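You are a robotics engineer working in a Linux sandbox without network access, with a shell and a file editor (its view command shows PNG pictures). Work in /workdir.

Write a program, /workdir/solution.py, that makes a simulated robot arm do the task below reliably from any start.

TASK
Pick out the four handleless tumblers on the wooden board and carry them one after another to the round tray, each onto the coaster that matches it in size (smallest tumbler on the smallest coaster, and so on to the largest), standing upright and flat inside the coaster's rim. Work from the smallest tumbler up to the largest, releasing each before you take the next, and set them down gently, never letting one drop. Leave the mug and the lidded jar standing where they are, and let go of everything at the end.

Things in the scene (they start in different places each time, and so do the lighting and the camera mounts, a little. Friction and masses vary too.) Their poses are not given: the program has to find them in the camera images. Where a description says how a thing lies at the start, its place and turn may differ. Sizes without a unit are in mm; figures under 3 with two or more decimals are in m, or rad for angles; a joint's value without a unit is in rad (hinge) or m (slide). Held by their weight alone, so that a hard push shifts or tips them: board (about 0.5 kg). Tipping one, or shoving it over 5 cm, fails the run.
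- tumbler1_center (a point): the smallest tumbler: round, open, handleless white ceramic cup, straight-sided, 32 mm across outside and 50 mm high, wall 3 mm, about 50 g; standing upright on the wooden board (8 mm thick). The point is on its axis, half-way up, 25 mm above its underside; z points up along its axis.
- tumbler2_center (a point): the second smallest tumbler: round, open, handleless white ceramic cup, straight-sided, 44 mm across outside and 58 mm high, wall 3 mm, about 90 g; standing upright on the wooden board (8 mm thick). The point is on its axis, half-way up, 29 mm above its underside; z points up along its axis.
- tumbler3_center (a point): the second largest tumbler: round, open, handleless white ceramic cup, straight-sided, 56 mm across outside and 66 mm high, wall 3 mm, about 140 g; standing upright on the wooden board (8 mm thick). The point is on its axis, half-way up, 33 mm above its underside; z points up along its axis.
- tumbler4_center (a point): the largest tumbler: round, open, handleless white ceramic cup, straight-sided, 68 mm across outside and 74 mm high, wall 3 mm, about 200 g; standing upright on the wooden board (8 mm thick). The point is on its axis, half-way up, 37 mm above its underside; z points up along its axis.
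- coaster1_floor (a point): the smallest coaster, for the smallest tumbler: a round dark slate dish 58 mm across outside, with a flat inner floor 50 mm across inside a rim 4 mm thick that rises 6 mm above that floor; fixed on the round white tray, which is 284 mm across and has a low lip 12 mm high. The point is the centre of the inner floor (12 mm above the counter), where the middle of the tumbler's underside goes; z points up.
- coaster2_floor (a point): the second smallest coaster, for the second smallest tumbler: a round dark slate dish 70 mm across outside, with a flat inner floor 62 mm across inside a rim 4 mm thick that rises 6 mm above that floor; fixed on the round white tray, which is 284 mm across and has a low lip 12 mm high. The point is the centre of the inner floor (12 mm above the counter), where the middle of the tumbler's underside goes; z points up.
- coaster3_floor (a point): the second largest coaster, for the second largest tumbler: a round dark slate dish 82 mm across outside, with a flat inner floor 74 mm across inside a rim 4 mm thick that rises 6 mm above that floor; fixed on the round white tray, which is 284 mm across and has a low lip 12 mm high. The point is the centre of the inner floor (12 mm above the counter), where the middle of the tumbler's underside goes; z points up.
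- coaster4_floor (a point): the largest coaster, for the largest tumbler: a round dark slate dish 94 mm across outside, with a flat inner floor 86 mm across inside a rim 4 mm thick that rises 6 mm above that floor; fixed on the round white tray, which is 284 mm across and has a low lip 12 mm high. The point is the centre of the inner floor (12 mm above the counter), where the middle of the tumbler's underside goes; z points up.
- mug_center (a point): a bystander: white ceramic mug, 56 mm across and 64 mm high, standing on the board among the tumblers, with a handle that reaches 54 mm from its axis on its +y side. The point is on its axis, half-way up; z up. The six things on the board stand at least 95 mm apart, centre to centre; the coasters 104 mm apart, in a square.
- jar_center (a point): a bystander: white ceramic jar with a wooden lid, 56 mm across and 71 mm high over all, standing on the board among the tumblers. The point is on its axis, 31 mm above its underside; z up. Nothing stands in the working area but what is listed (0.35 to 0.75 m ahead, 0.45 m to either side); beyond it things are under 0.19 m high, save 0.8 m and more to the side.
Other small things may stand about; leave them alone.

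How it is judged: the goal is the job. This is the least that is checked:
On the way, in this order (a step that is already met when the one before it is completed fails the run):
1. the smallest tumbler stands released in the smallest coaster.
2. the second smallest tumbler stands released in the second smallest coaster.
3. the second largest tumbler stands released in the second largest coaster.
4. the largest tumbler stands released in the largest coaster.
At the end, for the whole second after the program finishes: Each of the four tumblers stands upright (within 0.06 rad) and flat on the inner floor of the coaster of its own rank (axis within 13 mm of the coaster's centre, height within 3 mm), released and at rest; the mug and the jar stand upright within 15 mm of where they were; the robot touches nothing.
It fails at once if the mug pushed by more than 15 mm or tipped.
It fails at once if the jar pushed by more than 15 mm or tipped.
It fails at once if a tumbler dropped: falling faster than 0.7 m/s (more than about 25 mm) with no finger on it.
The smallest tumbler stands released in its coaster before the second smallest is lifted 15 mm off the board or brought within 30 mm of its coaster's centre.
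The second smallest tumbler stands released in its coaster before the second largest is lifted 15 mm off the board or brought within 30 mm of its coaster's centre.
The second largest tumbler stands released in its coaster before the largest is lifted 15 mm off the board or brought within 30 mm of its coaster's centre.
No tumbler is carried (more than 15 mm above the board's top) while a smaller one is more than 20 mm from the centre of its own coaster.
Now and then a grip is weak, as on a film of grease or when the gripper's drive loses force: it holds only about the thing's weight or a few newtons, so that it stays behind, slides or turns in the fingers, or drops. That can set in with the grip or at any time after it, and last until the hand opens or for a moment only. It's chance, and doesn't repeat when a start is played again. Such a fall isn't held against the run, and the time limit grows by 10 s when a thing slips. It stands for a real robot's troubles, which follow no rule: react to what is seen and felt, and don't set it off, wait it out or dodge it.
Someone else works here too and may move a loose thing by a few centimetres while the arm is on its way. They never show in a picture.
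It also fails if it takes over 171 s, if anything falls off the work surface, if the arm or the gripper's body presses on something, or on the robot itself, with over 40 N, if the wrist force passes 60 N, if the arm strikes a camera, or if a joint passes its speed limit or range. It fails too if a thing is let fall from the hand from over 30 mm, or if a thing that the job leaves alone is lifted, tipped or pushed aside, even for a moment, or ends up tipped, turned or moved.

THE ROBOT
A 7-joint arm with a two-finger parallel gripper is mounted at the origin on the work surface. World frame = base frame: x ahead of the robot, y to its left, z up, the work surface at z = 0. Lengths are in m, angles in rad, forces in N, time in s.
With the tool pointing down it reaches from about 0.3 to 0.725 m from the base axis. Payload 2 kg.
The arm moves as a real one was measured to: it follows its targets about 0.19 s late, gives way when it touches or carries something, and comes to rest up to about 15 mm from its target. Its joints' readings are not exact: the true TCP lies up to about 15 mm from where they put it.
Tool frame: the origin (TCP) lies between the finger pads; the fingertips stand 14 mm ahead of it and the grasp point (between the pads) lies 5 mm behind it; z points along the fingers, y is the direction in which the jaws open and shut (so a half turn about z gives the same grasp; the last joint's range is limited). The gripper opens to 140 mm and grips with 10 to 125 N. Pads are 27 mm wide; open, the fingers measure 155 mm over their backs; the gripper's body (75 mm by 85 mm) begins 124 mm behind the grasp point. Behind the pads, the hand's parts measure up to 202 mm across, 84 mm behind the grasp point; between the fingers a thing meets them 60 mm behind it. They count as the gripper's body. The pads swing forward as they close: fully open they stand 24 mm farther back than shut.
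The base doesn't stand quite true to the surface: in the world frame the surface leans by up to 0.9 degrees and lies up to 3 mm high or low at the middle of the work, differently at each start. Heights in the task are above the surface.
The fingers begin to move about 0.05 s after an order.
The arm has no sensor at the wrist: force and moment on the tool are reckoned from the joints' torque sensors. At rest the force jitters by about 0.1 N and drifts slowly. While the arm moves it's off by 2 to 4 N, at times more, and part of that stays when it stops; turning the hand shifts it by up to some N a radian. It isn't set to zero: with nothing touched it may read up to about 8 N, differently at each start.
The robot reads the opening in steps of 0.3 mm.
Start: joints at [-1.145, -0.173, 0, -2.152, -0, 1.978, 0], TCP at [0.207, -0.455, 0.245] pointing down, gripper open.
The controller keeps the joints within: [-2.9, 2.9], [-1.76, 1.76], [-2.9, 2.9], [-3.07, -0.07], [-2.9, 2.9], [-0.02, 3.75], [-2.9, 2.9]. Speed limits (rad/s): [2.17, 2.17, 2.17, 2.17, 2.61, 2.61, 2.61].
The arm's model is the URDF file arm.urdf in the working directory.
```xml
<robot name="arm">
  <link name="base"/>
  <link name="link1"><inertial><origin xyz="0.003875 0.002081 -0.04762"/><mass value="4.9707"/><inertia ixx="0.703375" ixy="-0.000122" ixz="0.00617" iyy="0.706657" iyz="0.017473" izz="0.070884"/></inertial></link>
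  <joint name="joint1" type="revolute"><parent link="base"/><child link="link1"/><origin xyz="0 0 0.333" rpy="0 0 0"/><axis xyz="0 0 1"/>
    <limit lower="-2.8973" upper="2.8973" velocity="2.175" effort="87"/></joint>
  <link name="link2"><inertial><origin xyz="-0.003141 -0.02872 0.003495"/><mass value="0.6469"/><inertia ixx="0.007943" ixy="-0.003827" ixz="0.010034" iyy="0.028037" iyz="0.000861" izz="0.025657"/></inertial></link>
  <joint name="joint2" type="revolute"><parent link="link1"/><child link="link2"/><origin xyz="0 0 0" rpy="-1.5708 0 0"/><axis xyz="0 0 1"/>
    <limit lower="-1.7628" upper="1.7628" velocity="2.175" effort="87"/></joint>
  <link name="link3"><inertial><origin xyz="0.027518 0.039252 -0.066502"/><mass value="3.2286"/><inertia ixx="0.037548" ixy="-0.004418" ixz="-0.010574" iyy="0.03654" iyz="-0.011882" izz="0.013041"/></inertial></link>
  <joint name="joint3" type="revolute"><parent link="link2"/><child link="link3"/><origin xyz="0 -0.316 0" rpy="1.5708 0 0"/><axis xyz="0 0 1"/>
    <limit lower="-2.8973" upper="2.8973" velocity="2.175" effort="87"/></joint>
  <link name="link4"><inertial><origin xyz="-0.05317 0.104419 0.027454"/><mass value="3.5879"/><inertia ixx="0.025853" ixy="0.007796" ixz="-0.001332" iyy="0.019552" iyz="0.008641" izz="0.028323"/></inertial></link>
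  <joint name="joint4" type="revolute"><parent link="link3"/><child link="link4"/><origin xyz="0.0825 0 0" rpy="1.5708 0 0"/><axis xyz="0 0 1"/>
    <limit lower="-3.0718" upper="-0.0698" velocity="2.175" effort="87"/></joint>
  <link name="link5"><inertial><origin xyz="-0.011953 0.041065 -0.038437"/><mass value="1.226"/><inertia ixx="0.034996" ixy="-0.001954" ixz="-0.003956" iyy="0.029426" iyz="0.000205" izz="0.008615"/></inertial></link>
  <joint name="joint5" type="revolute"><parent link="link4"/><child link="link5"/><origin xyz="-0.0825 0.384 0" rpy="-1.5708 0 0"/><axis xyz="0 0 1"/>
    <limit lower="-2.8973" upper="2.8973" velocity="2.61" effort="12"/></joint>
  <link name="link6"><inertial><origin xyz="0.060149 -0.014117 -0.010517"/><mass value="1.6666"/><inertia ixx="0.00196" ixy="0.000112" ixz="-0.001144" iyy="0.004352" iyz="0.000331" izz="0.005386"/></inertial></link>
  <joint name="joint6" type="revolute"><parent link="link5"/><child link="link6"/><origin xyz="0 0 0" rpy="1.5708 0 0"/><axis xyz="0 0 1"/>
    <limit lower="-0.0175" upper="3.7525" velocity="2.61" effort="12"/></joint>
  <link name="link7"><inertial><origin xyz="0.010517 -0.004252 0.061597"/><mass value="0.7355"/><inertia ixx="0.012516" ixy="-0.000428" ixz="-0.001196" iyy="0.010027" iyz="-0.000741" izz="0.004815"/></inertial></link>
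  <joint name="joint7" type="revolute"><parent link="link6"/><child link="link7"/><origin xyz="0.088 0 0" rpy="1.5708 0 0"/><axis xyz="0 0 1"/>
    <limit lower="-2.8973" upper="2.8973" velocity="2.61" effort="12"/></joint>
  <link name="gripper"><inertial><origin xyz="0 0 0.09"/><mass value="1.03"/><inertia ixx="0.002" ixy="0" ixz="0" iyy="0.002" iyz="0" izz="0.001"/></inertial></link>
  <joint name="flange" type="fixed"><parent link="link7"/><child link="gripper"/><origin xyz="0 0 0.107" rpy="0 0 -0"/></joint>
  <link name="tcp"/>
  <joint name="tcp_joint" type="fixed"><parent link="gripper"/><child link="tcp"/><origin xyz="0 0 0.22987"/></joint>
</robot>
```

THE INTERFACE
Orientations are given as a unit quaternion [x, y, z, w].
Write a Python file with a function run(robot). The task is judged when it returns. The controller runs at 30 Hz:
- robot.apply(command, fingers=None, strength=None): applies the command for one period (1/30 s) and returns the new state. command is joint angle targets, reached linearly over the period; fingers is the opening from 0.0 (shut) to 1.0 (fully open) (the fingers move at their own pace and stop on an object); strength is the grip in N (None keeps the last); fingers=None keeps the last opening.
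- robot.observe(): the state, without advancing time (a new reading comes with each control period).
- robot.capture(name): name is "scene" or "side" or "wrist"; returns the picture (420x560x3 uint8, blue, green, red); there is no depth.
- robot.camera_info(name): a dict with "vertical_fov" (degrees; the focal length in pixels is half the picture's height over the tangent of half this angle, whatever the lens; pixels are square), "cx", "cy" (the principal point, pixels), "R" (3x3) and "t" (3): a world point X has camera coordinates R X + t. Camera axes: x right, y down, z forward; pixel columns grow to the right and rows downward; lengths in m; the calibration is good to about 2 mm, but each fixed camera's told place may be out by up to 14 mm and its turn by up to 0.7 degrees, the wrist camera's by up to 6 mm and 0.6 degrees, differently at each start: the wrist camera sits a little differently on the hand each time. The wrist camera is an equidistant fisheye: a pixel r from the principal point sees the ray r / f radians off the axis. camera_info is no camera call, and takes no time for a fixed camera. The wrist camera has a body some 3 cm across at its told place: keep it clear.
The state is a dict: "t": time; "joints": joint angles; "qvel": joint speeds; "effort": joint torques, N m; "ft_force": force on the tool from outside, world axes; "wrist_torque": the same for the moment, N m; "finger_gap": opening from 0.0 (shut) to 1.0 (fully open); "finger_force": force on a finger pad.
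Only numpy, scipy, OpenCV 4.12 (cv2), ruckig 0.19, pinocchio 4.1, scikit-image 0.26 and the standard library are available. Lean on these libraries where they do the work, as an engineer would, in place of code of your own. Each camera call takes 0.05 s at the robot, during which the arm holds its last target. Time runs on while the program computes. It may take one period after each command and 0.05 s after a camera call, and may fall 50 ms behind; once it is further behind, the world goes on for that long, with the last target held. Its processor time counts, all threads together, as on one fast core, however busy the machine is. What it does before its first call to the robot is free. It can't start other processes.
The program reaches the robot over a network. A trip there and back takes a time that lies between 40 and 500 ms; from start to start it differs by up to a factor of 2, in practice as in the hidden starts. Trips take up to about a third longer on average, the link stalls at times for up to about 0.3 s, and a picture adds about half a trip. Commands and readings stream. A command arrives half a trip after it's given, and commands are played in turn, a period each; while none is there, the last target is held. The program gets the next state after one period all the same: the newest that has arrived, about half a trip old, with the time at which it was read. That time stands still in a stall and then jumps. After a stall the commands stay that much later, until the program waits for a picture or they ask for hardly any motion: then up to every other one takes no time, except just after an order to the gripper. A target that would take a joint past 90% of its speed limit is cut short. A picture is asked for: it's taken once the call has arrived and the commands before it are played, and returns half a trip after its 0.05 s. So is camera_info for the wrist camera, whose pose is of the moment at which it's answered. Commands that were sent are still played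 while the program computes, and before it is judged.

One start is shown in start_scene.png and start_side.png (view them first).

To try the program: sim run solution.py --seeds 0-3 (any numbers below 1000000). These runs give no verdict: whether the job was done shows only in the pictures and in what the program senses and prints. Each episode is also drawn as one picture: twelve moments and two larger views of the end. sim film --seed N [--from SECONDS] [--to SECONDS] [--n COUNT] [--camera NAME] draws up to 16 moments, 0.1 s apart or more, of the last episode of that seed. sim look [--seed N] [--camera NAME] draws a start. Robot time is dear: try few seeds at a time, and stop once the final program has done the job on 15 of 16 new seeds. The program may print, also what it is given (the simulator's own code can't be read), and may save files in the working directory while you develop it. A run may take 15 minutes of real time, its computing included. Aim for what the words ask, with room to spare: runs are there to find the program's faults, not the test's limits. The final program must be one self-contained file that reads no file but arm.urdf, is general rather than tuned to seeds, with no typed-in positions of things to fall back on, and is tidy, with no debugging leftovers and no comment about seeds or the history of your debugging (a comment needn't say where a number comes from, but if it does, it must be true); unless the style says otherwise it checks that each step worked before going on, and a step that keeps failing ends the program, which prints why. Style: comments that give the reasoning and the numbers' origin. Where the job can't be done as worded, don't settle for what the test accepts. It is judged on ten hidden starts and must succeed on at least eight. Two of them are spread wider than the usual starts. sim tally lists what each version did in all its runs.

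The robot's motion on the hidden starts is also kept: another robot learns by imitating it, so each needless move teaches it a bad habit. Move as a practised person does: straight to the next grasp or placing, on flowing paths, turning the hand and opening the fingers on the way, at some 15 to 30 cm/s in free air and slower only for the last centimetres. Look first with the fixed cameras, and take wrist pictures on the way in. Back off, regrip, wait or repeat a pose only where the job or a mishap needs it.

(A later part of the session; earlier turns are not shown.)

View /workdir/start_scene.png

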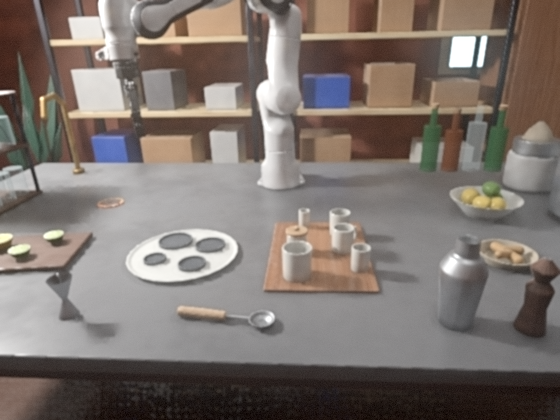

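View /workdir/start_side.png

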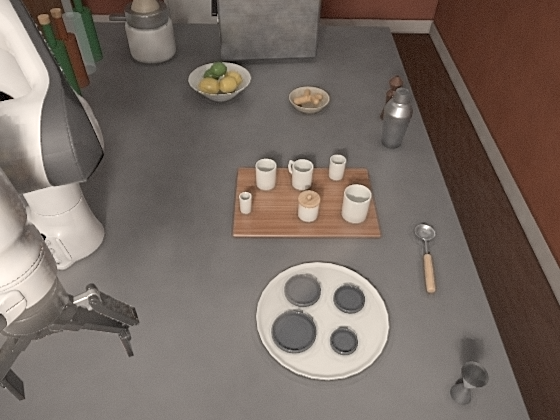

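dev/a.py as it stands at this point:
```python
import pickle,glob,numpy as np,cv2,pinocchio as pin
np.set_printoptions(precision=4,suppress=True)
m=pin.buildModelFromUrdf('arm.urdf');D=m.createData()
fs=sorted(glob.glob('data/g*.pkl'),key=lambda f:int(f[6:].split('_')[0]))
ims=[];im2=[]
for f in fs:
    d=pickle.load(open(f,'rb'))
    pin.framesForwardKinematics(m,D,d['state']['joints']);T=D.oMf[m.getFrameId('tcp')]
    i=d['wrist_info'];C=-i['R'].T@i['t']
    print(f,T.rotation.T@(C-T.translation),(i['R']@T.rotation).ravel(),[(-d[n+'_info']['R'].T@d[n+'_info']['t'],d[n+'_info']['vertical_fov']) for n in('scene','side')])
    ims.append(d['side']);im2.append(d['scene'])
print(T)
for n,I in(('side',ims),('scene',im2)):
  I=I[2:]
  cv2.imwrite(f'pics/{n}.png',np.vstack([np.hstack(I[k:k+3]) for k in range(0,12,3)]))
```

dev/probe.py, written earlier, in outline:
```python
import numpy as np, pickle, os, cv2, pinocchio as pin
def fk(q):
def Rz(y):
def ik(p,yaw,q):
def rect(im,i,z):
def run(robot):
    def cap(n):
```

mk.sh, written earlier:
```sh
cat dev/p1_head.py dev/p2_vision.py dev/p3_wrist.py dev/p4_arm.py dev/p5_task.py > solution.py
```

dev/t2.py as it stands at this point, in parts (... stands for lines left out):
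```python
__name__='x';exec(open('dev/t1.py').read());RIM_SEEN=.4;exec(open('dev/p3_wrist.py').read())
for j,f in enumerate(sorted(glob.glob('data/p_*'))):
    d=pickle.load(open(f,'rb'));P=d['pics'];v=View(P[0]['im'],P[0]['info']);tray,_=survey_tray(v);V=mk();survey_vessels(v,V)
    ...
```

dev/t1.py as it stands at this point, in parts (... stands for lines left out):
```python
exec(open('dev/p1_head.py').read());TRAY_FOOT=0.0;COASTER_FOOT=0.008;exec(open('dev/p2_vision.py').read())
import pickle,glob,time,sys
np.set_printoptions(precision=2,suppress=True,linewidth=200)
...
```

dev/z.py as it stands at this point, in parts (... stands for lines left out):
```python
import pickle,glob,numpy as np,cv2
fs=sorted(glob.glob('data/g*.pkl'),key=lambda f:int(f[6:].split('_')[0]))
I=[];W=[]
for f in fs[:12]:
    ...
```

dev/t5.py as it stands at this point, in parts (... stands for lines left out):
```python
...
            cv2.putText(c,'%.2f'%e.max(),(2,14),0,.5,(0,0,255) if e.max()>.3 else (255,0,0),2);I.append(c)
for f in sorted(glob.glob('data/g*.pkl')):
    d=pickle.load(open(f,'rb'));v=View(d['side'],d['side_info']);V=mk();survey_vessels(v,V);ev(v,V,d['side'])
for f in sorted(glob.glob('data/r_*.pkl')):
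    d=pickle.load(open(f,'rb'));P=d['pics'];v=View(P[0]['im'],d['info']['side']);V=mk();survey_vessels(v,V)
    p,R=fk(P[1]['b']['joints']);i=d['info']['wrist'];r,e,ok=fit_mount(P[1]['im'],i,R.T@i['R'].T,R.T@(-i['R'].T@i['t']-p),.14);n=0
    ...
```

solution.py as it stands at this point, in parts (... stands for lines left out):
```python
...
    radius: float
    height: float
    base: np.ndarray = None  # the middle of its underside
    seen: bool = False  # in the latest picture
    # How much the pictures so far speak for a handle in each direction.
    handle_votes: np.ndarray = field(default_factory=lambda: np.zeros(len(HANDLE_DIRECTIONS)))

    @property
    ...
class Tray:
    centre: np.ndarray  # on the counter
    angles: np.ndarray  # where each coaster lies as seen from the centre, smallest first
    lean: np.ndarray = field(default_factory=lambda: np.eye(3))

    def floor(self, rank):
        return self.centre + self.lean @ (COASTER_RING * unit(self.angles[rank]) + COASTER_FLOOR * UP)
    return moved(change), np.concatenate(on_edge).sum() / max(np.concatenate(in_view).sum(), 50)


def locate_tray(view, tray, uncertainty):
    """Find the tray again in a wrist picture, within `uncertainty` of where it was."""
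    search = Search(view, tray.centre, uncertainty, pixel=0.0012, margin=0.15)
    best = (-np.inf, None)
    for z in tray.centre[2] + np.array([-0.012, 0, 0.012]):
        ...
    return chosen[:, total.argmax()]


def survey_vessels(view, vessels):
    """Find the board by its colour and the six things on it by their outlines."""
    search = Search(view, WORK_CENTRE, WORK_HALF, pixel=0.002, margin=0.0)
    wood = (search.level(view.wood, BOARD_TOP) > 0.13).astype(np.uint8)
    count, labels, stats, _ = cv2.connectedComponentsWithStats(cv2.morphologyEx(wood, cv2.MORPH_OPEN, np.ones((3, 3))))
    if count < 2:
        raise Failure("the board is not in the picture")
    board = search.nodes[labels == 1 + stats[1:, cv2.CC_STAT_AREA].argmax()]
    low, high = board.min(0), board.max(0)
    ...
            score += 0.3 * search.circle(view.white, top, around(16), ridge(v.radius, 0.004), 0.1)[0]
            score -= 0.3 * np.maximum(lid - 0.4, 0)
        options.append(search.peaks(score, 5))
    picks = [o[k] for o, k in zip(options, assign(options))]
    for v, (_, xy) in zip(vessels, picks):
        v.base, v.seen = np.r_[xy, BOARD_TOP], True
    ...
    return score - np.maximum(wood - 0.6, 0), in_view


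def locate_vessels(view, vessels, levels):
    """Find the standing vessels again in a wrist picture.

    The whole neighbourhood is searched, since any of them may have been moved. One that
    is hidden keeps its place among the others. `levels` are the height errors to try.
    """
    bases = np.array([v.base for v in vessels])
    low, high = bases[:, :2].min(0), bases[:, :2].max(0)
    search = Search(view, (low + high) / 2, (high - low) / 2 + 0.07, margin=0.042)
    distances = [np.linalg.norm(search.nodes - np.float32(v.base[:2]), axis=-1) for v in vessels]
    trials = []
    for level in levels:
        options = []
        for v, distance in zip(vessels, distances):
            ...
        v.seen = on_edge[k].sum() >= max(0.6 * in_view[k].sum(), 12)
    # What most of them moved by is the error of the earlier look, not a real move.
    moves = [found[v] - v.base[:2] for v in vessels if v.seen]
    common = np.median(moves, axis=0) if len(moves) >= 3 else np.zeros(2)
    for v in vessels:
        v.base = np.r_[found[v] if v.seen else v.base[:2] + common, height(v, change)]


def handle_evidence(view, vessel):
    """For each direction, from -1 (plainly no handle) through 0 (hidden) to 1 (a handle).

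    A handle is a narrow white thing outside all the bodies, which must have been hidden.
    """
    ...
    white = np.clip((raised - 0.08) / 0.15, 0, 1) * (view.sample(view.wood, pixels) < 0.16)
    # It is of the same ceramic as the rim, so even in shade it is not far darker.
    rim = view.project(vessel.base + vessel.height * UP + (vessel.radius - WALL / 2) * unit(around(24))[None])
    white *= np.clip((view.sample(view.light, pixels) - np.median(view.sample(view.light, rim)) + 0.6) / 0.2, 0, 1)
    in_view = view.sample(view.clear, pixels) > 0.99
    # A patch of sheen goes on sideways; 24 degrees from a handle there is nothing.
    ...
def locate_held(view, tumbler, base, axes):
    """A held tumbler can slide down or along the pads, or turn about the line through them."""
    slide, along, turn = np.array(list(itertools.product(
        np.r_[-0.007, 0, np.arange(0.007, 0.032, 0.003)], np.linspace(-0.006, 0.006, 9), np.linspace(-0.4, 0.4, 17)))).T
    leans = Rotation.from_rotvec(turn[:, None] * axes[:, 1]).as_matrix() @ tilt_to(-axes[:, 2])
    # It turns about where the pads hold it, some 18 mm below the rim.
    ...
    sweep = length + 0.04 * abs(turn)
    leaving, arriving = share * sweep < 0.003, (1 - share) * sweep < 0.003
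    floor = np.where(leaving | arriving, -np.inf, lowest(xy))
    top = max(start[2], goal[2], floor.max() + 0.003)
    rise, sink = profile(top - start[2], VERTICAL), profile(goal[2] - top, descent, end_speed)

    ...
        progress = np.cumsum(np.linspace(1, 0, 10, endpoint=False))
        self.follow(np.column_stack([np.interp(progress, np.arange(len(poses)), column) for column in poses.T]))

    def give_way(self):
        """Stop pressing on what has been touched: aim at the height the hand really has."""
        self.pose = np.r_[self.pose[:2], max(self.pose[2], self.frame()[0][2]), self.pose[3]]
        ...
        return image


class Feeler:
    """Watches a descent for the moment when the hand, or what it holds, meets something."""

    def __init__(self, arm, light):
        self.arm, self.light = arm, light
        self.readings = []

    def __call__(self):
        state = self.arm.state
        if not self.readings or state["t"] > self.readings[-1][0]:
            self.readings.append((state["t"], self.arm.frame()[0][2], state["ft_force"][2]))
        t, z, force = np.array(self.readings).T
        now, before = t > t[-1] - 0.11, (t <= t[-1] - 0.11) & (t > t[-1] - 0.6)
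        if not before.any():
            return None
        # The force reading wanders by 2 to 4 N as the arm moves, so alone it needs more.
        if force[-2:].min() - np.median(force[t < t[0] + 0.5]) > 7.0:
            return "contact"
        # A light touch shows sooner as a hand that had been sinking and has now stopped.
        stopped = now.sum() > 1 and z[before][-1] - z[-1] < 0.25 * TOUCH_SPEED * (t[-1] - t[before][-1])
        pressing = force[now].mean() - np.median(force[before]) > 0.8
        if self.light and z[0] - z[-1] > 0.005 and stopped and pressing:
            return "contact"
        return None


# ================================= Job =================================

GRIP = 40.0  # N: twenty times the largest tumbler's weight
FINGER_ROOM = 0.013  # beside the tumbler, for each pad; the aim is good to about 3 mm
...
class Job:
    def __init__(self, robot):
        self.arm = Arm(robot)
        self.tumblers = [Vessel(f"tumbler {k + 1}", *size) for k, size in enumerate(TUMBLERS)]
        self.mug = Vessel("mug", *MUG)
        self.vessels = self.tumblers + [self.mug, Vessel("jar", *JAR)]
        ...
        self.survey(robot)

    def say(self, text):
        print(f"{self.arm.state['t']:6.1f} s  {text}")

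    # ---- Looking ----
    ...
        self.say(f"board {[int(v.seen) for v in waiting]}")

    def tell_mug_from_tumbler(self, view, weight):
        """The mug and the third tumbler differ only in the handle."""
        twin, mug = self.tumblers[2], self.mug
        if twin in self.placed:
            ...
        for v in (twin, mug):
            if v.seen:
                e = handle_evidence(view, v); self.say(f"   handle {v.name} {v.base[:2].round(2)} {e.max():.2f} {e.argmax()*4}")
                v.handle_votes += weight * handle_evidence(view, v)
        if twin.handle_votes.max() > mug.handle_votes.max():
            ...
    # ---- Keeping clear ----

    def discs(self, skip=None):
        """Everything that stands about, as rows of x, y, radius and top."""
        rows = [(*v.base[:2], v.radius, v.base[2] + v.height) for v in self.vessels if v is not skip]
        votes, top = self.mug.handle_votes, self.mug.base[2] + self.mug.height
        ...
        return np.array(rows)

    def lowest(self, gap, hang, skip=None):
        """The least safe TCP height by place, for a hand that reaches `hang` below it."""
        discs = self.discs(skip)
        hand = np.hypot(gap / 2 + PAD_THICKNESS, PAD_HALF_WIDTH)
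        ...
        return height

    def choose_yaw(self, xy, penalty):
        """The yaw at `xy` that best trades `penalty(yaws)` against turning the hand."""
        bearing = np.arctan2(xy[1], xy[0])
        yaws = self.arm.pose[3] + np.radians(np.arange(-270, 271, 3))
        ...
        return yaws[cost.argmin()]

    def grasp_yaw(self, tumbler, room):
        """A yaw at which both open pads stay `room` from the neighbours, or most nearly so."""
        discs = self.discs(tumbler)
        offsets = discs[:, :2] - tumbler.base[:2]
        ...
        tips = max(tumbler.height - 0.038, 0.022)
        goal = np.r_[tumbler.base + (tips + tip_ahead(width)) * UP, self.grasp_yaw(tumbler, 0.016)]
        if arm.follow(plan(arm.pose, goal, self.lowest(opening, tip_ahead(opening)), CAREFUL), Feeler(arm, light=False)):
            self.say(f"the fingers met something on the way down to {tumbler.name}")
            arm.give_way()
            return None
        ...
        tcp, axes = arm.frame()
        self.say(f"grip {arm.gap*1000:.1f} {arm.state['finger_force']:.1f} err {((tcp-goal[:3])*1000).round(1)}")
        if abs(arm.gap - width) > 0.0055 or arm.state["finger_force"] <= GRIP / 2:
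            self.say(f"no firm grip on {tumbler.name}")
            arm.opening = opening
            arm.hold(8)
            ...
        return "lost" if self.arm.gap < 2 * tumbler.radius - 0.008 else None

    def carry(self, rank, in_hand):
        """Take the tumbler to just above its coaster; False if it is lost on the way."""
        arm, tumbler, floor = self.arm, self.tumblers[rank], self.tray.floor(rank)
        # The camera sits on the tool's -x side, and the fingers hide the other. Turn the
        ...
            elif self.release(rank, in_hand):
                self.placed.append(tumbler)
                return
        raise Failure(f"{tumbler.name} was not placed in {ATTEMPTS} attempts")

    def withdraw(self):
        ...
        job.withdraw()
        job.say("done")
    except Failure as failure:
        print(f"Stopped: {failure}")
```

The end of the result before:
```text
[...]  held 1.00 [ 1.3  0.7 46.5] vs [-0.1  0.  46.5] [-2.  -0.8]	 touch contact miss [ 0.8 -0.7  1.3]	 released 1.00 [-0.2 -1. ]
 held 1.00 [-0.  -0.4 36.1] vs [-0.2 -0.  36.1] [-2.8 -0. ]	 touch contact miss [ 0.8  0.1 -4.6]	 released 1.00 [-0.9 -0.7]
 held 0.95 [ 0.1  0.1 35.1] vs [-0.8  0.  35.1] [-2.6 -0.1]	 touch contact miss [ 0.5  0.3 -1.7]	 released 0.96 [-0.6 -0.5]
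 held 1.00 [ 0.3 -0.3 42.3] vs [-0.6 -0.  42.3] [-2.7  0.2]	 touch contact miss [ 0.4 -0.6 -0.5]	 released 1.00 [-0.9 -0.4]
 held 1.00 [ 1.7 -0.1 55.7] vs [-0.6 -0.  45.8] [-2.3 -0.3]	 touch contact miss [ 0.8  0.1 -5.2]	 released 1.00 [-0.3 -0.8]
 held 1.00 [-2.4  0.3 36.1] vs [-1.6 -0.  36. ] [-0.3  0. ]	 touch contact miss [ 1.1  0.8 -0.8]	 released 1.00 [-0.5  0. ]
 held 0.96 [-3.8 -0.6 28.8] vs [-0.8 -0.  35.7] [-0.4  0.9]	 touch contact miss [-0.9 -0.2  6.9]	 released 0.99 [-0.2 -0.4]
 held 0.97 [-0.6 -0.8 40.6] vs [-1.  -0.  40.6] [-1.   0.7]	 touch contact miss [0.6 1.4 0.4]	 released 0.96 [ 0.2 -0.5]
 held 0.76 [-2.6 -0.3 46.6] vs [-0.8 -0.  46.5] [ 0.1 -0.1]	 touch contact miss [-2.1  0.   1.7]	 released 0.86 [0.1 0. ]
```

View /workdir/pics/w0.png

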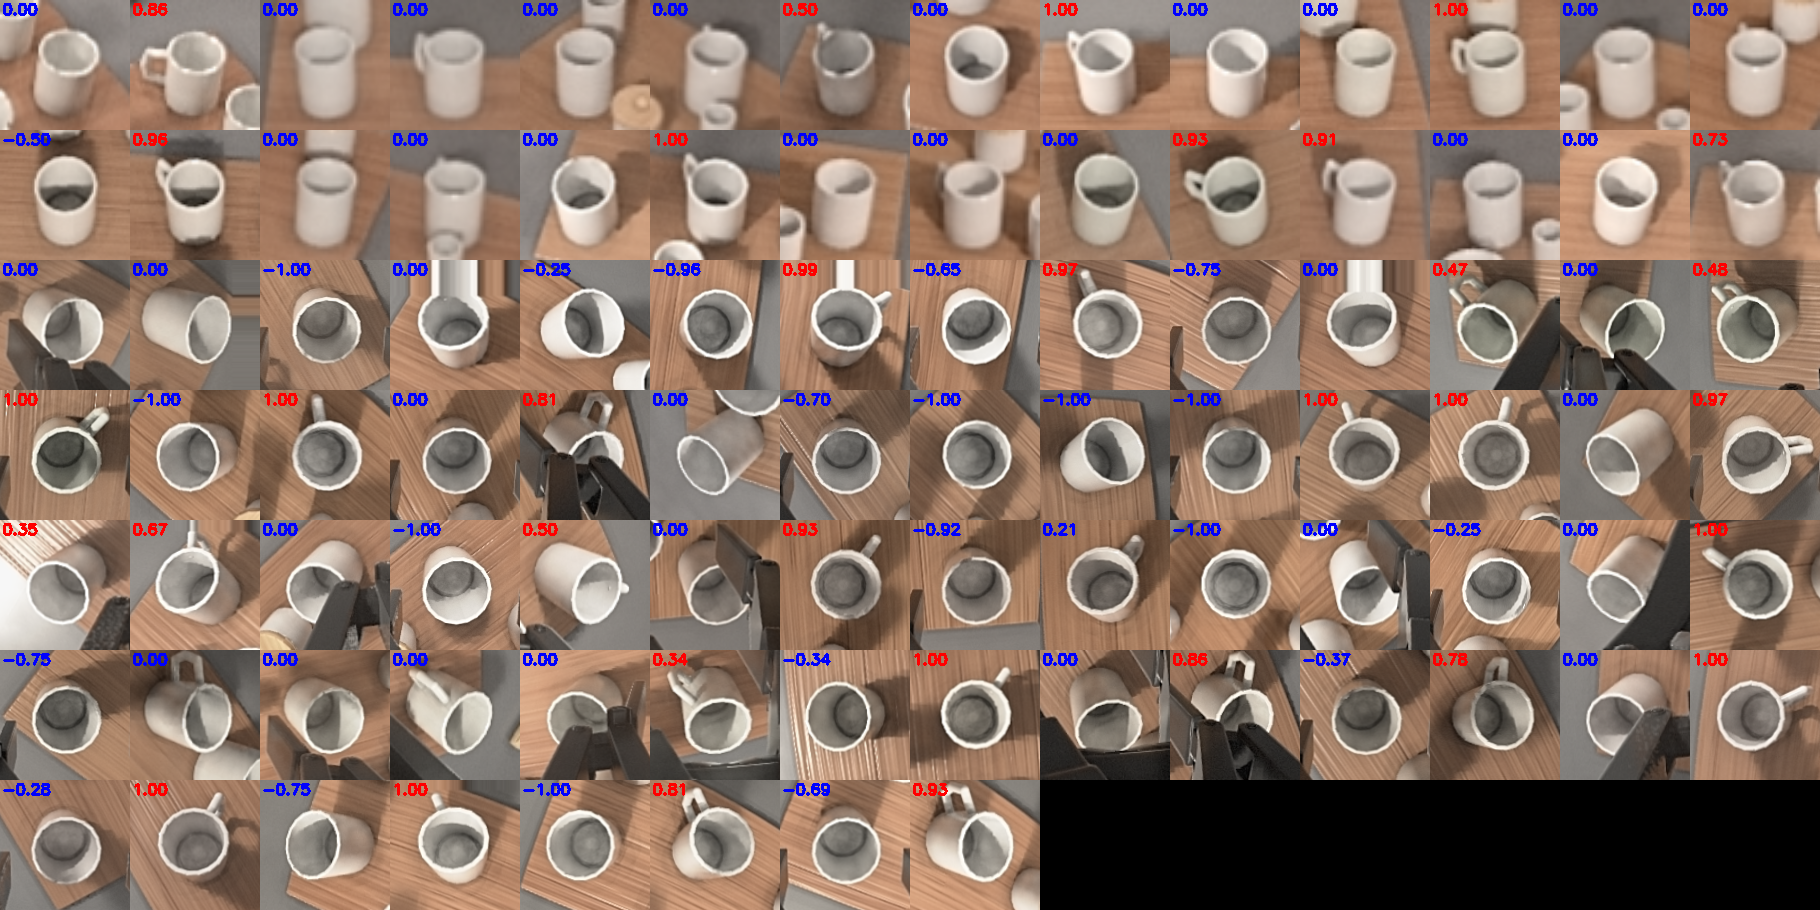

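```bash
cd /workdir; python - <<'E'
s=open('dev/p3_wrist.py').read()
s=s.replace("+ 0.6) / 0.2, 0, 1)","+ 0.72) / 0.2, 0, 1)").replace("np.r_[-0.007, 0, np.arange(0.007, 0.032, 0.003)]","np.r_[0, np.arange(0.007, 0.032, 0.003)]")
s=s.replace("def locate_vessels(view, vessels, levels):","def locate_vessels(view, vessels, first):")
s=s.replace('''    is hidden keeps its place among the others. `levels` are the height errors to try.
''','''    is hidden keeps its place among the others. In the `first` wrist picture the height
    is still uncertain by as much as the joint readings are.
''').replace("for level in levels:","for level in (-0.012, 0.0, 0.012) if first else (0.0,):")
s=s.replace("if len(moves) >= 3 else","if len(moves) >= (1 if first else 3) else")
s=s.replace('''height(v, change)]


def handle''','''height(v, change)]
        if v.seen:
            v.doubt = 0.0


def handle''')
s+='''
def locate_fallen(view, tumbler):
    """Look for a tumbler that got away: its base and lean, or None if it stands nowhere near.

    It may have landed on the counter, the board, the tray or a coaster, or lean across
    an edge. A coaster can pass for a rim, so each rim is checked against the whole cup.
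    """
    search = Search(view, tumbler.base, 0.16, margin=0.042)
    tilts = np.linspace(-0.24, 0.24, 9)
    poses = np.array(list(itertools.product(*[(-0.0015, 0, 0.0015)] * 2, tilts, tilts)))
    leans = Rotation.from_rotvec(np.c_[poses[:, 2:], np.zeros(len(poses))]).as_matrix()
    rims = []
    for level in tumbler.base[2] + np.array([-0.007, 0.0, 0.007]):
        score, in_view = rim_score(search, tumbler, level)
        rims += [(value, np.r_[xy, level + tumbler.height]) for value, xy in search.peaks(score, 4) if value > RIM_SEEN]
    fits = []
    for value, top in rims:
        bases = top + poses[:, :3] * (1, 1, 0) - tumbler.height * leans[:, :, 2]
        base, lean, support = fit_tumbler(view, tumbler, bases, leans, 0.5 * np.linalg.norm(poses[:, 2:], axis=1),
                                          [0.001, 0.001, 0.001, 0.008, 0.008])
        if support > 0.55:
            fits.append((support + value - np.arccos(lean[2, 2]), base, lean))
    return max(fits, key=lambda fit: fit[0])[1:] if fits else None

'''
s=s.replace("        score, in_view = rim_score(search, tumbler, level)\n        rims","        score, _ = rim_score(search, tumbler, level)\n        rims")
open('dev/p3_wrist.py','w').write(s)

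s=open('dev/p1_head.py').read()
s=s.replace("    seen: bool = False  # in the latest picture\n","""    doubt: float = 0.02  # how far off that may be, until the wrist camera has seen it
    seen: bool = False  # in the latest picture
    fallen: bool = False  # it got away, and may stand anywhere near `base`
""")
open('dev/p1_head.py','w').write(s)

s=open('dev/p2_vision.py').read()
a=s.index("def survey_vessels")
t=s[a:]
t=t.replace('''def survey_vessels(view, vessels):
    """Find the board by its colour and the six things on it by their outlines."""''','''def outline_matches(view, vessels):
    """Find the board by its colour; on it, each vessel's best matches as (score, xy)."""''')
t=t.replace('''        raise Failure("the board is not in the picture")''','''        return [[] for _ in vessels]''')
t=t[:t.index("    picks = [o[k]")]+'''    return options


def survey_vessels(side, scene, vessels):
    """Place the six vessels from the fixed cameras.

    The side camera looks down steeply and sees each rim. From the scene camera they hide
    one another, so it only fills in what lies beyond the edge of the side picture.
    """
    def cut_off(xy):
        return side.sample(side.clear, side.project(np.r_[xy, BOARD_TOP][None, None] - (0, 0.02, 0)))[0, 0] < 1

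    options = [steep + [(0.8 * score, xy) for score, xy in low if cut_off(xy)]
               for steep, low in zip(outline_matches(side, vessels), outline_matches(scene, vessels))]
    if not all(options):
        raise Failure("the board is not in the fixed cameras' pictures")
    for v, matches, k in zip(vessels, options, assign(options)):
        v.base, v.seen = np.r_[matches[k][1], BOARD_TOP], not cut_off(matches[k][1])

'''
s=s[:a]+t
s=s.replace('''def locate_tray(view, tray, uncertainty):
    """Find the tray again in a wrist picture, within `uncertainty` of where it was."""
''','''def locate_tray(view, tray):
    """Find the tray again in a wrist picture."""
    uncertainty = 0.06  # the side camera's error and the joint readings' together, and more
''')
open('dev/p2_vision.py','w').write(s)

s=open('dev/p4_arm.py').read()
a=s.index("class Feeler")
s=s[:a]+'''class Feeler:
    """Watches a descent for the moment when the hand, or what it holds, meets something.

    A light touch is only believed below `expected_below`, where the TCP should be by then.
    """

    def __init__(self, arm, expected_below=-np.inf):
        self.arm, self.expected_below = arm, expected_below
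        self.readings = []

    def __call__(self):
        state = self.arm.state
        if not self.readings or state["t"] > self.readings[-1][0]:
            self.readings.append((state["t"], self.arm.frame()[0][2], state["ft_force"][2]))
        t, z, force = np.array(self.readings).T
        now = t > t[-1] - 0.11
        before = ~now & (t > t[-1] - 0.6)
        if not before.any():
            return None
        # The force reading wanders by 2 to 4 N as the arm moves, so alone it needs more.
        if force[-2:].min() - np.median(force[t < t[0] + 0.5]) > 7.0:
            return "contact"
        # A light touch shows sooner, as a hand that had been sinking and has now stopped.
        stopped = now.sum() > 1 and z[before][-1] - z[-1] < 0.25 * TOUCH_SPEED * (t[-1] - t[before][-1])
        pressing = force[now].mean() - np.median(force[before]) > 0.8
        return "contact" if stopped and pressing and z[-1] < self.expected_below else None

'''
s=s.replace("floor.max() + 0.003)","floor.max() + 0.010)  # room to round the corners")
open('dev/p4_arm.py','w').write(s)
E
cat > dev/p5_task.py <<'E'

# ================================= Job =================================

GRIP = 40.0  # N: twenty times the largest tumbler's weight
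FINGER_ROOM = 0.013  # between each open pad and the tumbler; the aim is good to about 3 mm
SIDE_ROOM, HEAD_ROOM = 0.030, 0.012  # kept when passing beside or over a thing
AIM_TOLERANCE = COASTER_PLAY - 0.003  # leaves 3 mm for the error of measurement
ATTEMPTS = 5


class Job:
    def __init__(self, robot):
        self.arm = Arm(robot)
        self.tumblers = [Vessel(f"tumbler {k + 1}", *size) for k, size in enumerate(TUMBLERS)]
        self.mug = Vessel("mug", *MUG)
        self.vessels = self.tumblers + [self.mug, Vessel("jar", *JAR)]
        self.placed = []
        self.board_seen = self.tray_seen = False  # by the wrist camera
        self.survey(robot)

    def say(self, text):
        print(f"{self.arm.state['t']:6.1f} s  {text}")

    # ---- Looking ----

    def survey(self, robot):
        """Lay out the scene from the fixed cameras and check the wrist camera's mount."""
        side, scene = (View(self.arm.capture(name), robot.camera_info(name)) for name in ("side", "scene"))
        self.tray, score = survey_tray(side)
        if score < 0.4:
            raise Failure("the tray with its four coasters is not in the side picture")
        survey_vessels(side, scene, self.vessels)
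        self.tell_mug_from_tumbler(side, weight=0.5)  # here a handle is only a few pixels wide

        self.wrist_info = info = robot.camera_info("wrist")
        image = self.arm.capture("wrist")
        tcp, axes = self.arm.frame()
        told = axes.T @ info["R"].T, axes.T @ (-info["R"].T @ info["t"] - tcp)
        *fitted, support = fit_mount(image, info, *told, self.arm.gap)
        self.mount = fitted if support > 0.5 else told

    def look(self):
        image = self.arm.capture("wrist")
        tcp, axes = self.arm.frame()
        view = View(image, self.wrist_info, axes @ self.mount[0], tcp + axes @ self.mount[1])
        view.hide_hand(tcp, axes, self.arm.gap)
        return view

    def look_for(self, tumbler):
        """Bring the tumbler's place, and its neighbours', up to date from a wrist picture."""
        view = self.look()
        if not tumbler.fallen:
            waiting = [v for v in self.vessels if v not in self.placed]
            locate_vessels(view, waiting, first=not self.board_seen)
            self.board_seen |= any(v.seen for v in waiting)
            self.tell_mug_from_tumbler(view, weight=1.0)
            return
        for v in self.vessels:
            if v is not tumbler:  # their openings only: a fallen one may stand in front of them
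                view.hide_cylinder(v.base + v.rim_height * UP, v.radius, 0.0)
        found = locate_fallen(view, tumbler)
        tumbler.seen = found is not None
        if tumbler.seen:
            tumbler.base, tumbler.lean = found

    def tell_mug_from_tumbler(self, view, weight):
        """The mug and the third tumbler differ only in the handle."""
        twin, mug = self.tumblers[2], self.mug
        if twin in self.placed:
            return
        for v in self.vessels:
            view.hide_cylinder(v.base, v.radius, v.height)
        for v in (twin, mug):
            if v.seen:
                v.handle_votes += weight * handle_evidence(view, v)
        if twin.handle_votes.max() > mug.handle_votes.max():
            for name in ("base", "doubt", "seen", "handle_votes"):
                vars(twin)[name], vars(mug)[name] = vars(mug)[name], vars(twin)[name]

    def might_be_mug(self, tumbler):
        return tumbler is self.tumblers[2] and self.mug.handle_votes.max() - tumbler.handle_votes.max() < 0.4

    def update_tray(self, view):
        for other in self.placed:
            view.hide_cylinder(other.base, other.radius, other.height)
        tray, support = locate_tray(view, self.tray)
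        if support < 0.6:
            return False
        for other in self.placed:
            other.base = other.base + tray.centre - self.tray.centre
        self.tray, self.tray_seen = tray, True
        return True

    # ---- Keeping clear ----

    def discs(self, skip=None):
        """Everything that stands about, as rows of x, y, radius and top."""
        rows = [(*v.base[:2], v.radius + v.doubt, v.base[2] + v.height) for v in self.vessels if v is not skip]
        mug, top = self.mug, self.mug.base[2] + self.mug.height
        if mug.handle_votes.max() > 0.3:
            tip = mug.base + (HANDLE_REACH - 0.010) * unit(HANDLE_DIRECTIONS[mug.handle_votes.argmax()])
            rows.append((*tip[:2], 0.014 + mug.doubt, top))
        else:  # the handle may point anywhere
            rows.append((*mug.base[:2], HANDLE_REACH + mug.doubt, top))
        return np.array(rows)

    def lowest(self, gap, hang, skip=None, room=SIDE_ROOM):
        """The least safe TCP height by place, for a hand that reaches `hang` below it."""
        discs = self.discs(skip)
        hand = np.hypot(gap / 2 + PAD_THICKNESS, PAD_HALF_WIDTH)
        ground = max(self.tray.floor(k)[2] for k in range(4)) + COASTER_TOP - COASTER_FLOOR

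        def height(xy):
            near = np.linalg.norm(xy[:, None] - discs[:, :2], axis=-1) < discs[:, 2] + hand + room
            return np.where(near, discs[:, 3], ground).max(1) + HEAD_ROOM + hang

        return height

    def choose_yaw(self, xy, penalty):
        """The yaw at `xy` that best trades `penalty(yaws)` against turning the hand."""
        bearing = np.arctan2(xy[1], xy[0])
        yaws = self.arm.pose[3] + np.radians(np.arange(-270, 271, 3))
        yaws = yaws[np.abs(yaws - bearing) < WRIST_RANGE]
        # A little pull to the middle of the last joint's range leaves room for later turns.
        cost = penalty(yaws) + np.abs(yaws - self.arm.pose[3]) + 0.2 * (yaws - bearing) ** 2
        return yaws[cost.argmin()]

    def grasp_yaw(self, tumbler, room):
        """A yaw at which both open pads stay `room` from the neighbours, or most nearly so."""
        discs = self.discs(tumbler)
        offsets = discs[:, :2] - tumbler.base[:2]
        middle = tumbler.radius + FINGER_ROOM + PAD_THICKNESS / 2

        def crowding(yaws):
            x = np.abs(unit(yaws)[:, :2] @ offsets.T) - PAD_HALF_WIDTH
            y = np.abs(np.abs(unit(yaws + np.pi / 2)[:, :2] @ offsets.T) - middle) - PAD_THICKNESS / 2
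            clearance = (np.hypot(np.maximum(x, 0), np.maximum(y, 0)) - discs[:, 2]).min(1)
            return np.maximum(room - clearance, 0) / 0.004  # 4 mm of room are worth a radian

        return self.choose_yaw(tumbler.base, crowding)

    # ---- Picking ----

    def hover(self, xy, yaw, opening, higher=0.0):
        """Go to just above the tallest vessel at `xy`, setting the fingers on the way."""
        arm = self.arm
        # Until the wrist camera has seen the board, heights are only as good as the joint readings.
        hang = tip_ahead(0.0) + (0.0 if self.board_seen else 0.018)
        tallest = max(v.base[2] + v.height for v in self.vessels if v not in self.placed)
        goal = np.r_[xy, tallest + HEAD_ROOM + 0.010 + hang + higher, yaw]
        over_vessels = self.lowest(max(opening, arm.opening), hang)

        def lowest(path):
            if self.board_seen:
                return over_vessels(path)
            # The arm starts outside the working area, where things stand up to 0.19 m high.
            outside = (path[:, 0] < 0.35) | (np.abs(path[:, 1]) > 0.45)
            outside &= np.linalg.norm(path - xy, axis=1) > 0.1
            return np.maximum(over_vessels(path), outside * (0.19 + HEAD_ROOM + hang))

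        beside = over_vessels(arm.pose[None, :2])[0] - HEAD_ROOM
        arm.follow(plan(arm.pose, goal, lowest), opening=opening, open_above=beside)

    def approach(self, tumbler):
        """Come over the tumbler, until a picture shows it below the hand."""
        opening = 2 * (tumbler.radius + FINGER_ROOM)
        for attempt in range(ATTEMPTS):
            # More room is asked here than on the way down, so that no late turn is needed.
            self.hover(tumbler.base[:2], self.grasp_yaw(tumbler, 0.024), opening)
            self.look_for(tumbler)
            if not tumbler.seen:
                # Look from higher up, and from the side that the fingers were hiding.
                yaw = self.arm.pose[3]
                self.hover((tumbler.base + 0.06 * unit(yaw))[:2], yaw, opening, higher=0.06)
                self.look_for(tumbler)
                if not tumbler.seen and attempt > 0:
                    break
            elif self.might_be_mug(tumbler):
                self.hover(self.mug.base[:2], self.arm.pose[3], MAX_GAP)
                self.look_for(tumbler)
            elif np.linalg.norm(tumbler.base[:2] - self.arm.pose[:2]) < 0.06:
                return
        if tumbler.seen:
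            raise Failure(f"{tumbler.name} cannot be made out for certain")
        raise Failure(f"{tumbler.name} is not standing where it should be"
                      + ("; it may have tipped over in its fall" if tumbler.fallen else ""))

    def grasp(self, tumbler):
        """Go down and take hold; returns where its base is in the tool frame, or None."""
        arm, width = self.arm, 2 * tumbler.radius
        opening = arm.opening
        # The pads cover the upper part, so that it hangs upright. With their tips at least
        # 22 mm up, the links behind them stay above the tallest neighbour.
        tips = max(tumbler.height - 0.038, 0.022)
        middle = tumbler.base + (tips + tumbler.height) / 2 * tumbler.lean[:, 2]
        goal = np.r_[middle[:2], tumbler.base[2] + tips + tip_ahead(width), self.grasp_yaw(tumbler, 0.014)]
        feeler = Feeler(arm)
        if arm.follow(plan(arm.pose, goal, self.lowest(opening, tip_ahead(opening)), CAREFUL),
                      lambda: feeler() or arm.state["finger_force"] > 1.0):
            self.say(f"the fingers met something on the way down to {tumbler.name}")
            arm.give_way()
            return None

        for _ in range(2):
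            if arm.grip(GRIP) and abs(arm.gap - width) < 0.0055:  # the sizes are 12 mm apart
                tcp, axes = arm.frame()
                return axes.T @ (tumbler.base - tcp) * (1, 0, 1)  # the pads centre it between them
            self.say(f"no firm grip on {tumbler.name}")
            is_there = abs(arm.gap - width) < 0.0055
            arm.open(opening)
            if not is_there:
                break
        return None

    # ---- Carrying and placing ----

    def lost(self, tumbler):
        """Whether the fingers have closed on air; if so, note where the tumbler fell."""
        if self.arm.gap > 2 * tumbler.radius - 0.008:
            return None
        # Counter, tray, board and coaster floors all lie within 8 mm of the board's top.
        tumbler.base = np.r_[self.arm.frame()[0][:2], tumbler.base[2]]
        tumbler.fallen = True
        self.say(f"{tumbler.name} slipped out of the fingers")
        return "lost"

    def carry(self, rank, in_hand):
        """Take the tumbler to just above its coaster; False if it is lost on the way."""
        arm, tumbler, floor = self.arm, self.tumblers[rank], self.tray.floor(rank)
        # The camera sits on the tool's -x side, and the fingers hide the other. Turn the
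        # hand, if need be, so that the rest of the tray does not lie wholly behind them.
        yaw = self.choose_yaw(floor, lambda yaws: 10 * np.maximum(-0.3 - np.cos(yaws - self.tray.angles[rank]), 0))
        z = floor[2] + in_hand[2] + (0.032 if self.tray_seen else 0.045)
        goal = np.r_[floor[:2] - (tool_axes(yaw) @ in_hand)[:2], z, yaw]
        clear = self.lowest(2 * tumbler.radius, in_hand[2], tumbler)
        # Go straight up until the fingertips are past its rim: should it stay behind,
        # they then leave it standing.
        past_rim = tumbler.base[2] + tumbler.height + tip_ahead(0.0) + 0.003

        def lowest(path):
            return np.maximum(clear(path), past_rim * (np.linalg.norm(path - tumbler.base[:2], axis=1) < 0.05))

        arm.load = MASSES[rank]
        return not arm.follow(plan(arm.pose, goal, lowest), lambda: self.lost(tumbler))

    def set_down(self, rank, as_picked):
        """Lower the tumbler until it touches the coaster's floor; False if it is lost."""
        arm, tumbler, in_hand = self.arm, self.tumblers[rank], as_picked
        for _ in range(ATTEMPTS):
            view = self.look()
            if self.lost(tumbler):
                return False
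            tcp, axes = arm.frame()
            base, lean, support = locate_held(view, tumbler, tcp + axes @ as_picked, axes)
            if support > 0.55:
                in_hand = axes.T @ (base - tcp)
            view.hide_cylinder(tcp + axes @ in_hand, tumbler.radius, tumbler.height, lean[:, 2])
            if self.update_tray(view):
                floor = self.tray.floor(rank)
                touch = np.r_[floor - tool_axes(arm.pose[3]) @ in_hand, arm.pose[3]]
                # The height is known to 5 mm: slow down by then, and creep on until the floor
                # is felt. 12 mm too low it must be down, and is sliding in the fingers.
                near = touch + (0, 0, 0.006, 0)
                heights = np.arange(near[2], floor[2] + as_picked[2] - 0.012, -TOUCH_SPEED * DT)[1:]
                lowest = self.lowest(2 * tumbler.radius, in_hand[2], tumbler, room=0.008)
                path = np.vstack([plan(arm.pose, near, lowest, CAREFUL, TOUCH_SPEED)]
                                 + [(*near[:2], z, near[3]) for z in heights])
                feeler = Feeler(arm, expected_below=touch[2] + 0.005)
                if arm.follow(path, lambda: self.lost(tumbler) or feeler()) == "lost":
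                    return False
                arm.give_way()
                tcp, axes = arm.frame()
                if np.linalg.norm((tcp + axes @ in_hand - floor)[:2]) < AIM_TOLERANCE:
                    return True
            self.say(f"{tumbler.name} is not surely over its coaster; rising to aim again")
            arm.rise(0.03)
        raise Failure(f"{tumbler.name} cannot be aimed at its coaster")

    def release(self, rank):
        """Open the fingers, and see where the tumbler has come to stand."""
        arm, tumbler = self.arm, self.tumblers[rank]
        arm.load = 0.0
        arm.open(2 * (tumbler.radius + FINGER_ROOM))
        base, lean, support = locate_released(self.look(), tumbler, self.tray.floor(rank), self.tray.lean)
        tumbler.seen = support > 0.65
        tumbler.base, tumbler.lean = (base, lean) if tumbler.seen else (self.tray.floor(rank), np.eye(3))

    def in_coaster(self, rank):
        """Whether the tumbler was last seen flat inside the rim, which it tilts 0.09 rad or more to sit on."""
        tumbler = self.tumblers[rank]
        offset = np.linalg.norm((tumbler.base - self.tray.floor(rank))[:2])
        tilt = np.arccos(min(tumbler.lean[:, 2] @ self.tray.lean[:, 2], 1.0))
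        if not (tumbler.seen and self.tray_seen and offset < COASTER_PLAY and tilt < 0.06):
            return False
        self.say(f"{tumbler.name} stands {offset * 1000:.1f} mm from its coaster's centre")
        return True

    def transfer(self, rank):
        """Get one tumbler into its coaster, starting over from wherever a mishap leaves it."""
        tumbler = self.tumblers[rank]
        for _ in range(ATTEMPTS):
            self.approach(tumbler)
            if tumbler.fallen and self.in_coaster(rank):
                break
            in_hand = self.grasp(tumbler)
            if in_hand is not None and self.carry(rank, in_hand) and self.set_down(rank, in_hand):
                self.release(rank)
                if self.in_coaster(rank):
                    break
                self.say(f"{tumbler.name} does not stand flat in its coaster")
                tumbler.fallen = True
            self.arm.load = 0.0
        else:
            raise Failure(f"{tumbler.name} was not placed in {ATTEMPTS} attempts")
        self.placed.append(tumbler)

    def withdraw(self):
        """Rise until the fingertips are well clear of everything."""
        self.arm.rise(max(self.discs()[:, 3].max() + 0.03 + tip_ahead(0.0) - self.arm.pose[2], 0.0))


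def run(robot):
    try:
        job = Job(robot)
        for rank in range(len(TUMBLERS)):
            job.transfer(rank)
        job.withdraw()
        job.say("all four tumblers are in their coasters")
    except Failure as failure:
        print(f"Stopped: {failure}")
E
python - <<'E'
s=open('/workdir/dev/p4_arm.py').read()
s=s.replace('''    def give_way(self):''','''    def rise(self, height):
        self.follow(self.pose + profile(height, VERTICAL)[:, None] * (0, 0, 1, 0))

    def grip(self, strength):
        """Close the fingers; True once the pads press firmly on something."""
        self.opening, self.strength = 0.0, strength
        opened, gaps = self.gap, []
        for _ in range(45):
            self.hold(1)
            if self.state["finger_force"] > strength / 2:
                return True
            gaps.append((self.state["t"], self.gap))
            # The force builds up within 0.1 s of the fingers' stopping, or not at all.
            if any(self.state["t"] - t > 0.2 and gap < opened - 0.005 and gap - self.gap < 0.001 for t, gap in gaps):
                break
        return False

    def open(self, opening):
        self.opening = opening
        self.hold(7)  # the fingers start after 0.05 s and need 0.1 s for 26 mm

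    def give_way(self):''')
open('/workdir/dev/p4_arm.py','w').write(s)
s=open('/workdir/dev/p1_head.py').read()
s=s.replace("    doubt: float","    lean: np.ndarray = field(default_factory=lambda: np.eye(3))\n    doubt: float").replace("how far off that may be","how far off `base` may be")
open('/workdir/dev/p1_head.py','w').write(s)
E
sh dev/mk.sh
cat > dev/t7.py <<'E'
# offline: scene fill-in with a cropped side picture; fallen-tumbler search on hover / release pictures
import sys,types,pickle,glob,numpy as np,cv2,time,copy
sys.path.insert(0,'dev');from probe import fk
exec(open('solution.py').read())
np.set_printoptions(precision=0,suppress=True,linewidth=200)
def mk(): return [Vessel('t%d'%(k+1),*s) for k,s in enumerate(TUMBLERS)]+[Vessel('mug',*MUG),Vessel('jar',*JAR)]
for f in sorted(glob.glob('data/g*.pkl')):
    d=pickle.load(open(f,'rb'));v=View(d['side'],d['side_info']);sc=View(d['scene'],d['scene_info']);V=mk();t0=time.process_time();survey_vessels(v,sc,V);t=time.process_time()-t0
    B=np.array([x.base for x in V]);row=int(v.project(B)[:,1].max())
    out=[]
    for cut in(5,25):
        v=View(d['side'],d['side_info']);v.clear[row-cut:]=0
        for c in(v.white,v.light,v.wood,v.lid):c[row-cut:]=c[row-cut]
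        W=mk();survey_vessels(v,sc,W);E=np.array([np.linalg.norm(w.base-x.base) for w,x in zip(W,V)])
        E2=E.copy();E2[2]=np.linalg.norm(W[2].base-V[4].base);E2[4]=np.linalg.norm(W[4].base-V[2].base);out.append(min(E,E2,key=sum)*1000)
    print(f,round(t,2),(B[:,1].min()*1000).round(),*out)
np.set_printoptions(precision=1)
for f in sorted(glob.glob('data/r_*.pkl')):
    d=pickle.load(open(f,'rb'));P=d['pics'];v=View(P[0]['im'],d['info']['side']);V=mk();survey_vessels(v,v,V);tray,_=survey_tray(v)
    W=[x for x in P if x['n']=='wrist']
    if len(W)!=13:continue
    p,R=fk(W[0]['b']['joints']);i=d['info']['wrist'];r,e,ok=fit_mount(W[0]['im'],i,R.T@i['R'].T,R.T@(-i['R'].T@i['t']-p),.14);o=[]
    for n in range(4):
        x=W[1+3*n];p,R=fk(x['b']['joints']);v=View(x['im'],i,R@r,p+R@e);v.hide_hand(p,R,x['b']['finger_gap']*.14);locate_vessels(v,V[n:],n==0)
        if n==2 and np.linalg.norm(V[2].base[:2]-p[:2])>.05: V[2].base,V[4].base=V[4].base,V[2].base
        for y in V[n+1:]:v.hide_cylinder(y.base+y.rim_height*UP,y.radius,0)
        T=copy.deepcopy(V[n]);T.base+=(.03,.02,.004);t0=time.process_time();F=locate_fallen(v,T);t=time.process_time()-t0
        o.append('None' if F is None else f'{(F[0]-V[n].base)*1000} {np.degrees(np.arccos(F[1][2,2])):.0f}')
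        # nothing there: must not find the next size on the tray, and must find the previous one
        if n==1:
            x=W[2+3*n];p,R=fk(x['b']['joints']);v=View(x['im'],i,R@r,p+R@e);v.hide_hand(p,R,x['b']['finger_gap']*.14);v.hide_cylinder(p-.035*UP,.022,.058);tray,_=locate_tray(v,tray)
            for k in(0,1,2,3):
                T=mk()[k];T.base=tray.centre+.008*UP;F=locate_fallen(v,T)
                o.append('-' if F is None else f'<{k}: {(F[0]-tray.floor(k))*1000}>')
    print(f,round(t,2),*o)
E
OMP_NUM_THREADS=1 python dev/t7.py
```

```text
data/g0_74167.pkl 0.09 -239.0 [ 1. 68.  2.  2.  2.  1.] [ 1. 68.  1.  1.  1.  1.]
data/g10_92784.pkl 0.12 222.0 [ 15. 170.  64. 202.   2.   3.] [ 15. 141.  64. 202.   2.   1.]
data/g11_3181.pkl 0.18 48.0 [ 1.  1.  1. 17.  1.  1.] [200.  39.   1.  17.  53.  20.]
data/g12_64004.pkl 0.14 -322.0 [  0.   0.   0.   0. 142.  97.] [  0.   0. 142.   0.   2. 125.]
data/g13_19240.pkl 0.11 -219.0 [163. 160.   2.   2.   0.   2.] [ 72. 160.   0. 209.   2. 238.]
data/g1_84199.pkl 0.12 68.0 [ 1.  2. 12.  1. 44.  2.] [ 1. 51. 39. 46. 41.  1.]
data/g2_76759.pkl 0.16 153.0 [0. 0. 0. 0. 8. 0.] [9. 1. 1. 1. 8. 4.]
data/g3_93060.pkl 0.11 -348.0 [ 0.  0. 10.  0.  0.  0.] [  0.  66. 152.  92.   0.   2.]
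data/g4_39715.pkl 0.15 184.0 [ 2.  1. 30.  1.  2.  1.] [ 38. 113.  30. 120.  44.   2.]
data/g5_82793.pkl 0.11 -348.0 [  1.   1.   1.   1.   2. 255.] [ 27.   1. 155. 258.  27. 169.]
data/g6_70954.pkl 0.13 166.0 [ 0. 23.  0.  0.  0.  0.] [ 72.  23.  23. 277. 184.   3.]
data/g7_27170.pkl 0.13 -379.0 [0. 0. 0. 0. 0. 0.] [  1.  13. 110.  27.   1.   1.]
data/g8_54224.pkl 0.11 16.0 [ 1.  1. 39. 44.  6.  1.] [ 24.  37. 131.  44.  35.   1.]
data/g9_67661.pkl 0.11 -245.0 [ 0.  0. 84.  0.  0.  2.] [124.   0.  84.   0.   0.   7.]
data/r_14128.pkl 0.05 [ 1.6 -2.7 -3.4] 3 [ 1.2 -2.8 -3.2] 3 - - - <3: [ 41.5 -67.4   0.5]> [ 1.5 -0.9 -3. ] 1 [ 2.  -3.3 -3.2] 3
data/r_16929.pkl 0.05 [ 1.3 -2.9 -3. ] 3 [ 2.1 -0.7 -3.1] 1 <0: [ 1.5  1.9 -8.9]> <1: [-97.7  50.6 -10.8]> - <3: [54.5 99.1 -3.3]> [ 0.3 -1.2  3.6] 1 [ 3.4 -2.  -3.3] 3
data/r_25652.pkl 0.05 [ 0.6 -1.1 -3.2] 1 [ 1.1 -0.2 -3. ] 1 - - - - [ 1.  -1.2 -2.7] 1 [ 1.4 -0.9 -2.7] 1
data/r_29440.pkl 0.05 [ 1.3 -1.2 -3. ] 1 [ 1.1 -1.1 -2.9] 1 <0: [ 3.6 -0.1 -2.5]> - - - [-0.3 -0.9  2.9] 0 [ 2.3  0.5 -3. ] 1
data/r_4256.pkl 0.05 [ 1.8  2.5 10.8] 3 [ 3.2 -0.6 -3.3] 3 <0: [3.6 1.9 1.1]> - <2: [ 75.8 -74.8   5.8]> <3: [-105.4  -15.8   -2.4]> [ 3.8 -0.7 -3.4] 3 [ 3.4 -0.1  3.5] 3
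data/r_44822.pkl 0.05 [ 3.1 -0.1 -3.4] 3 [ 1.7  0.  -3.1] 1 <0: [ 3.8 -0.5  3.8]> - - - [ 2.2  0.6 -3.2] 1 [ 3.9  3.2 -3.5] 4
data/r_53782.pkl 0.05 [ 1.6 -0.6 -3.2] 1 [ 1.7  0.1 -3.1] 1 - - - - [ 1.4  0.2 -3. ] 1 [ 2.1 -0.1 -3. ] 1
data/r_65905.pkl 0.05 [-0.3  0.3  3.6] 0 [ 0.4 -0.  -3.4] 0 <0: [-0.4 -1.  -3.6]> <1: [-110.    -4.2   -2.3]> <2: [ 96.8 110.7   6.2]> <3: [-104.5   -0.8   -8.2]> [-0.8 -1.1  3.3] 0 [ 1.1 -0.7 -2.8] 1
data/r_75397.pkl 0.06 [ 1.1 -0.5 -3.2] 0 [ 1.3 -0.3 -2.7] 1 <0: [ 3.1 -1.8 -2.7]> - - - [ 1.4 -0.1 -2.7] 1 [ 1.4  0.4 -2.4] 1
data/r_78363.pkl 0.05 [1.9 1.1 3.6] 3 [ 2.   1.5 -3.1] 1 - - - <3: [ 59.7 -82.4  -7. ]> [ 2.3  1.2 -3. ] 1 [ 3.7  0.8 -3.5] 3
data/r_85019.pkl 0.06 [ 1.1 -0.6 -3. ] 1 [0.3 0.9 3.4] 0 <0: [-3.   5.9 -9.9]> - <2: [ 87.  -76.1  -2.9]> <3: [-103.8  -17.1    4.2]> [ 1.  -0.9 -3.1] 1 [ 0.3 -0.7  3.2] 1
data/r_91332.pkl 0.05 [ 2.  -0.6 -3. ] 1 [ 3.4 -0.4 -3.5] 3 <0: [ 7.7 -0.3  2.4]> <1: [-89.1 -52.8   1.6]> - <3: [93.7 53.5  8.6]> [ 2.9 -0.9 -3.2] 3 [ 1.9 -0.6  3. ] 3
data/r_91600.pkl 0.05 [ 2.4  0.9 -2.9] 1 [ 3.3  0.9 -3.4] 3 - - - - [ 3.6 -0.4 -3.3] 3 [2.9 0.2 2.9] 3
data/r_95731.pkl 0.05 [ 0.9 -1.1 -3.2] 0 [ 0.8 -0.3 -3.1] 0 <0: [2.8 0.1 2.2]> <1: [-123.7    2.3  -10.2]> <2: [-58.8  85.8  -5.9]> <3: [-49.  -62.3  -8.8]> [ 1.  -0.3 -3.5] 0 [ 1.   0.1 -3.1] 1
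```

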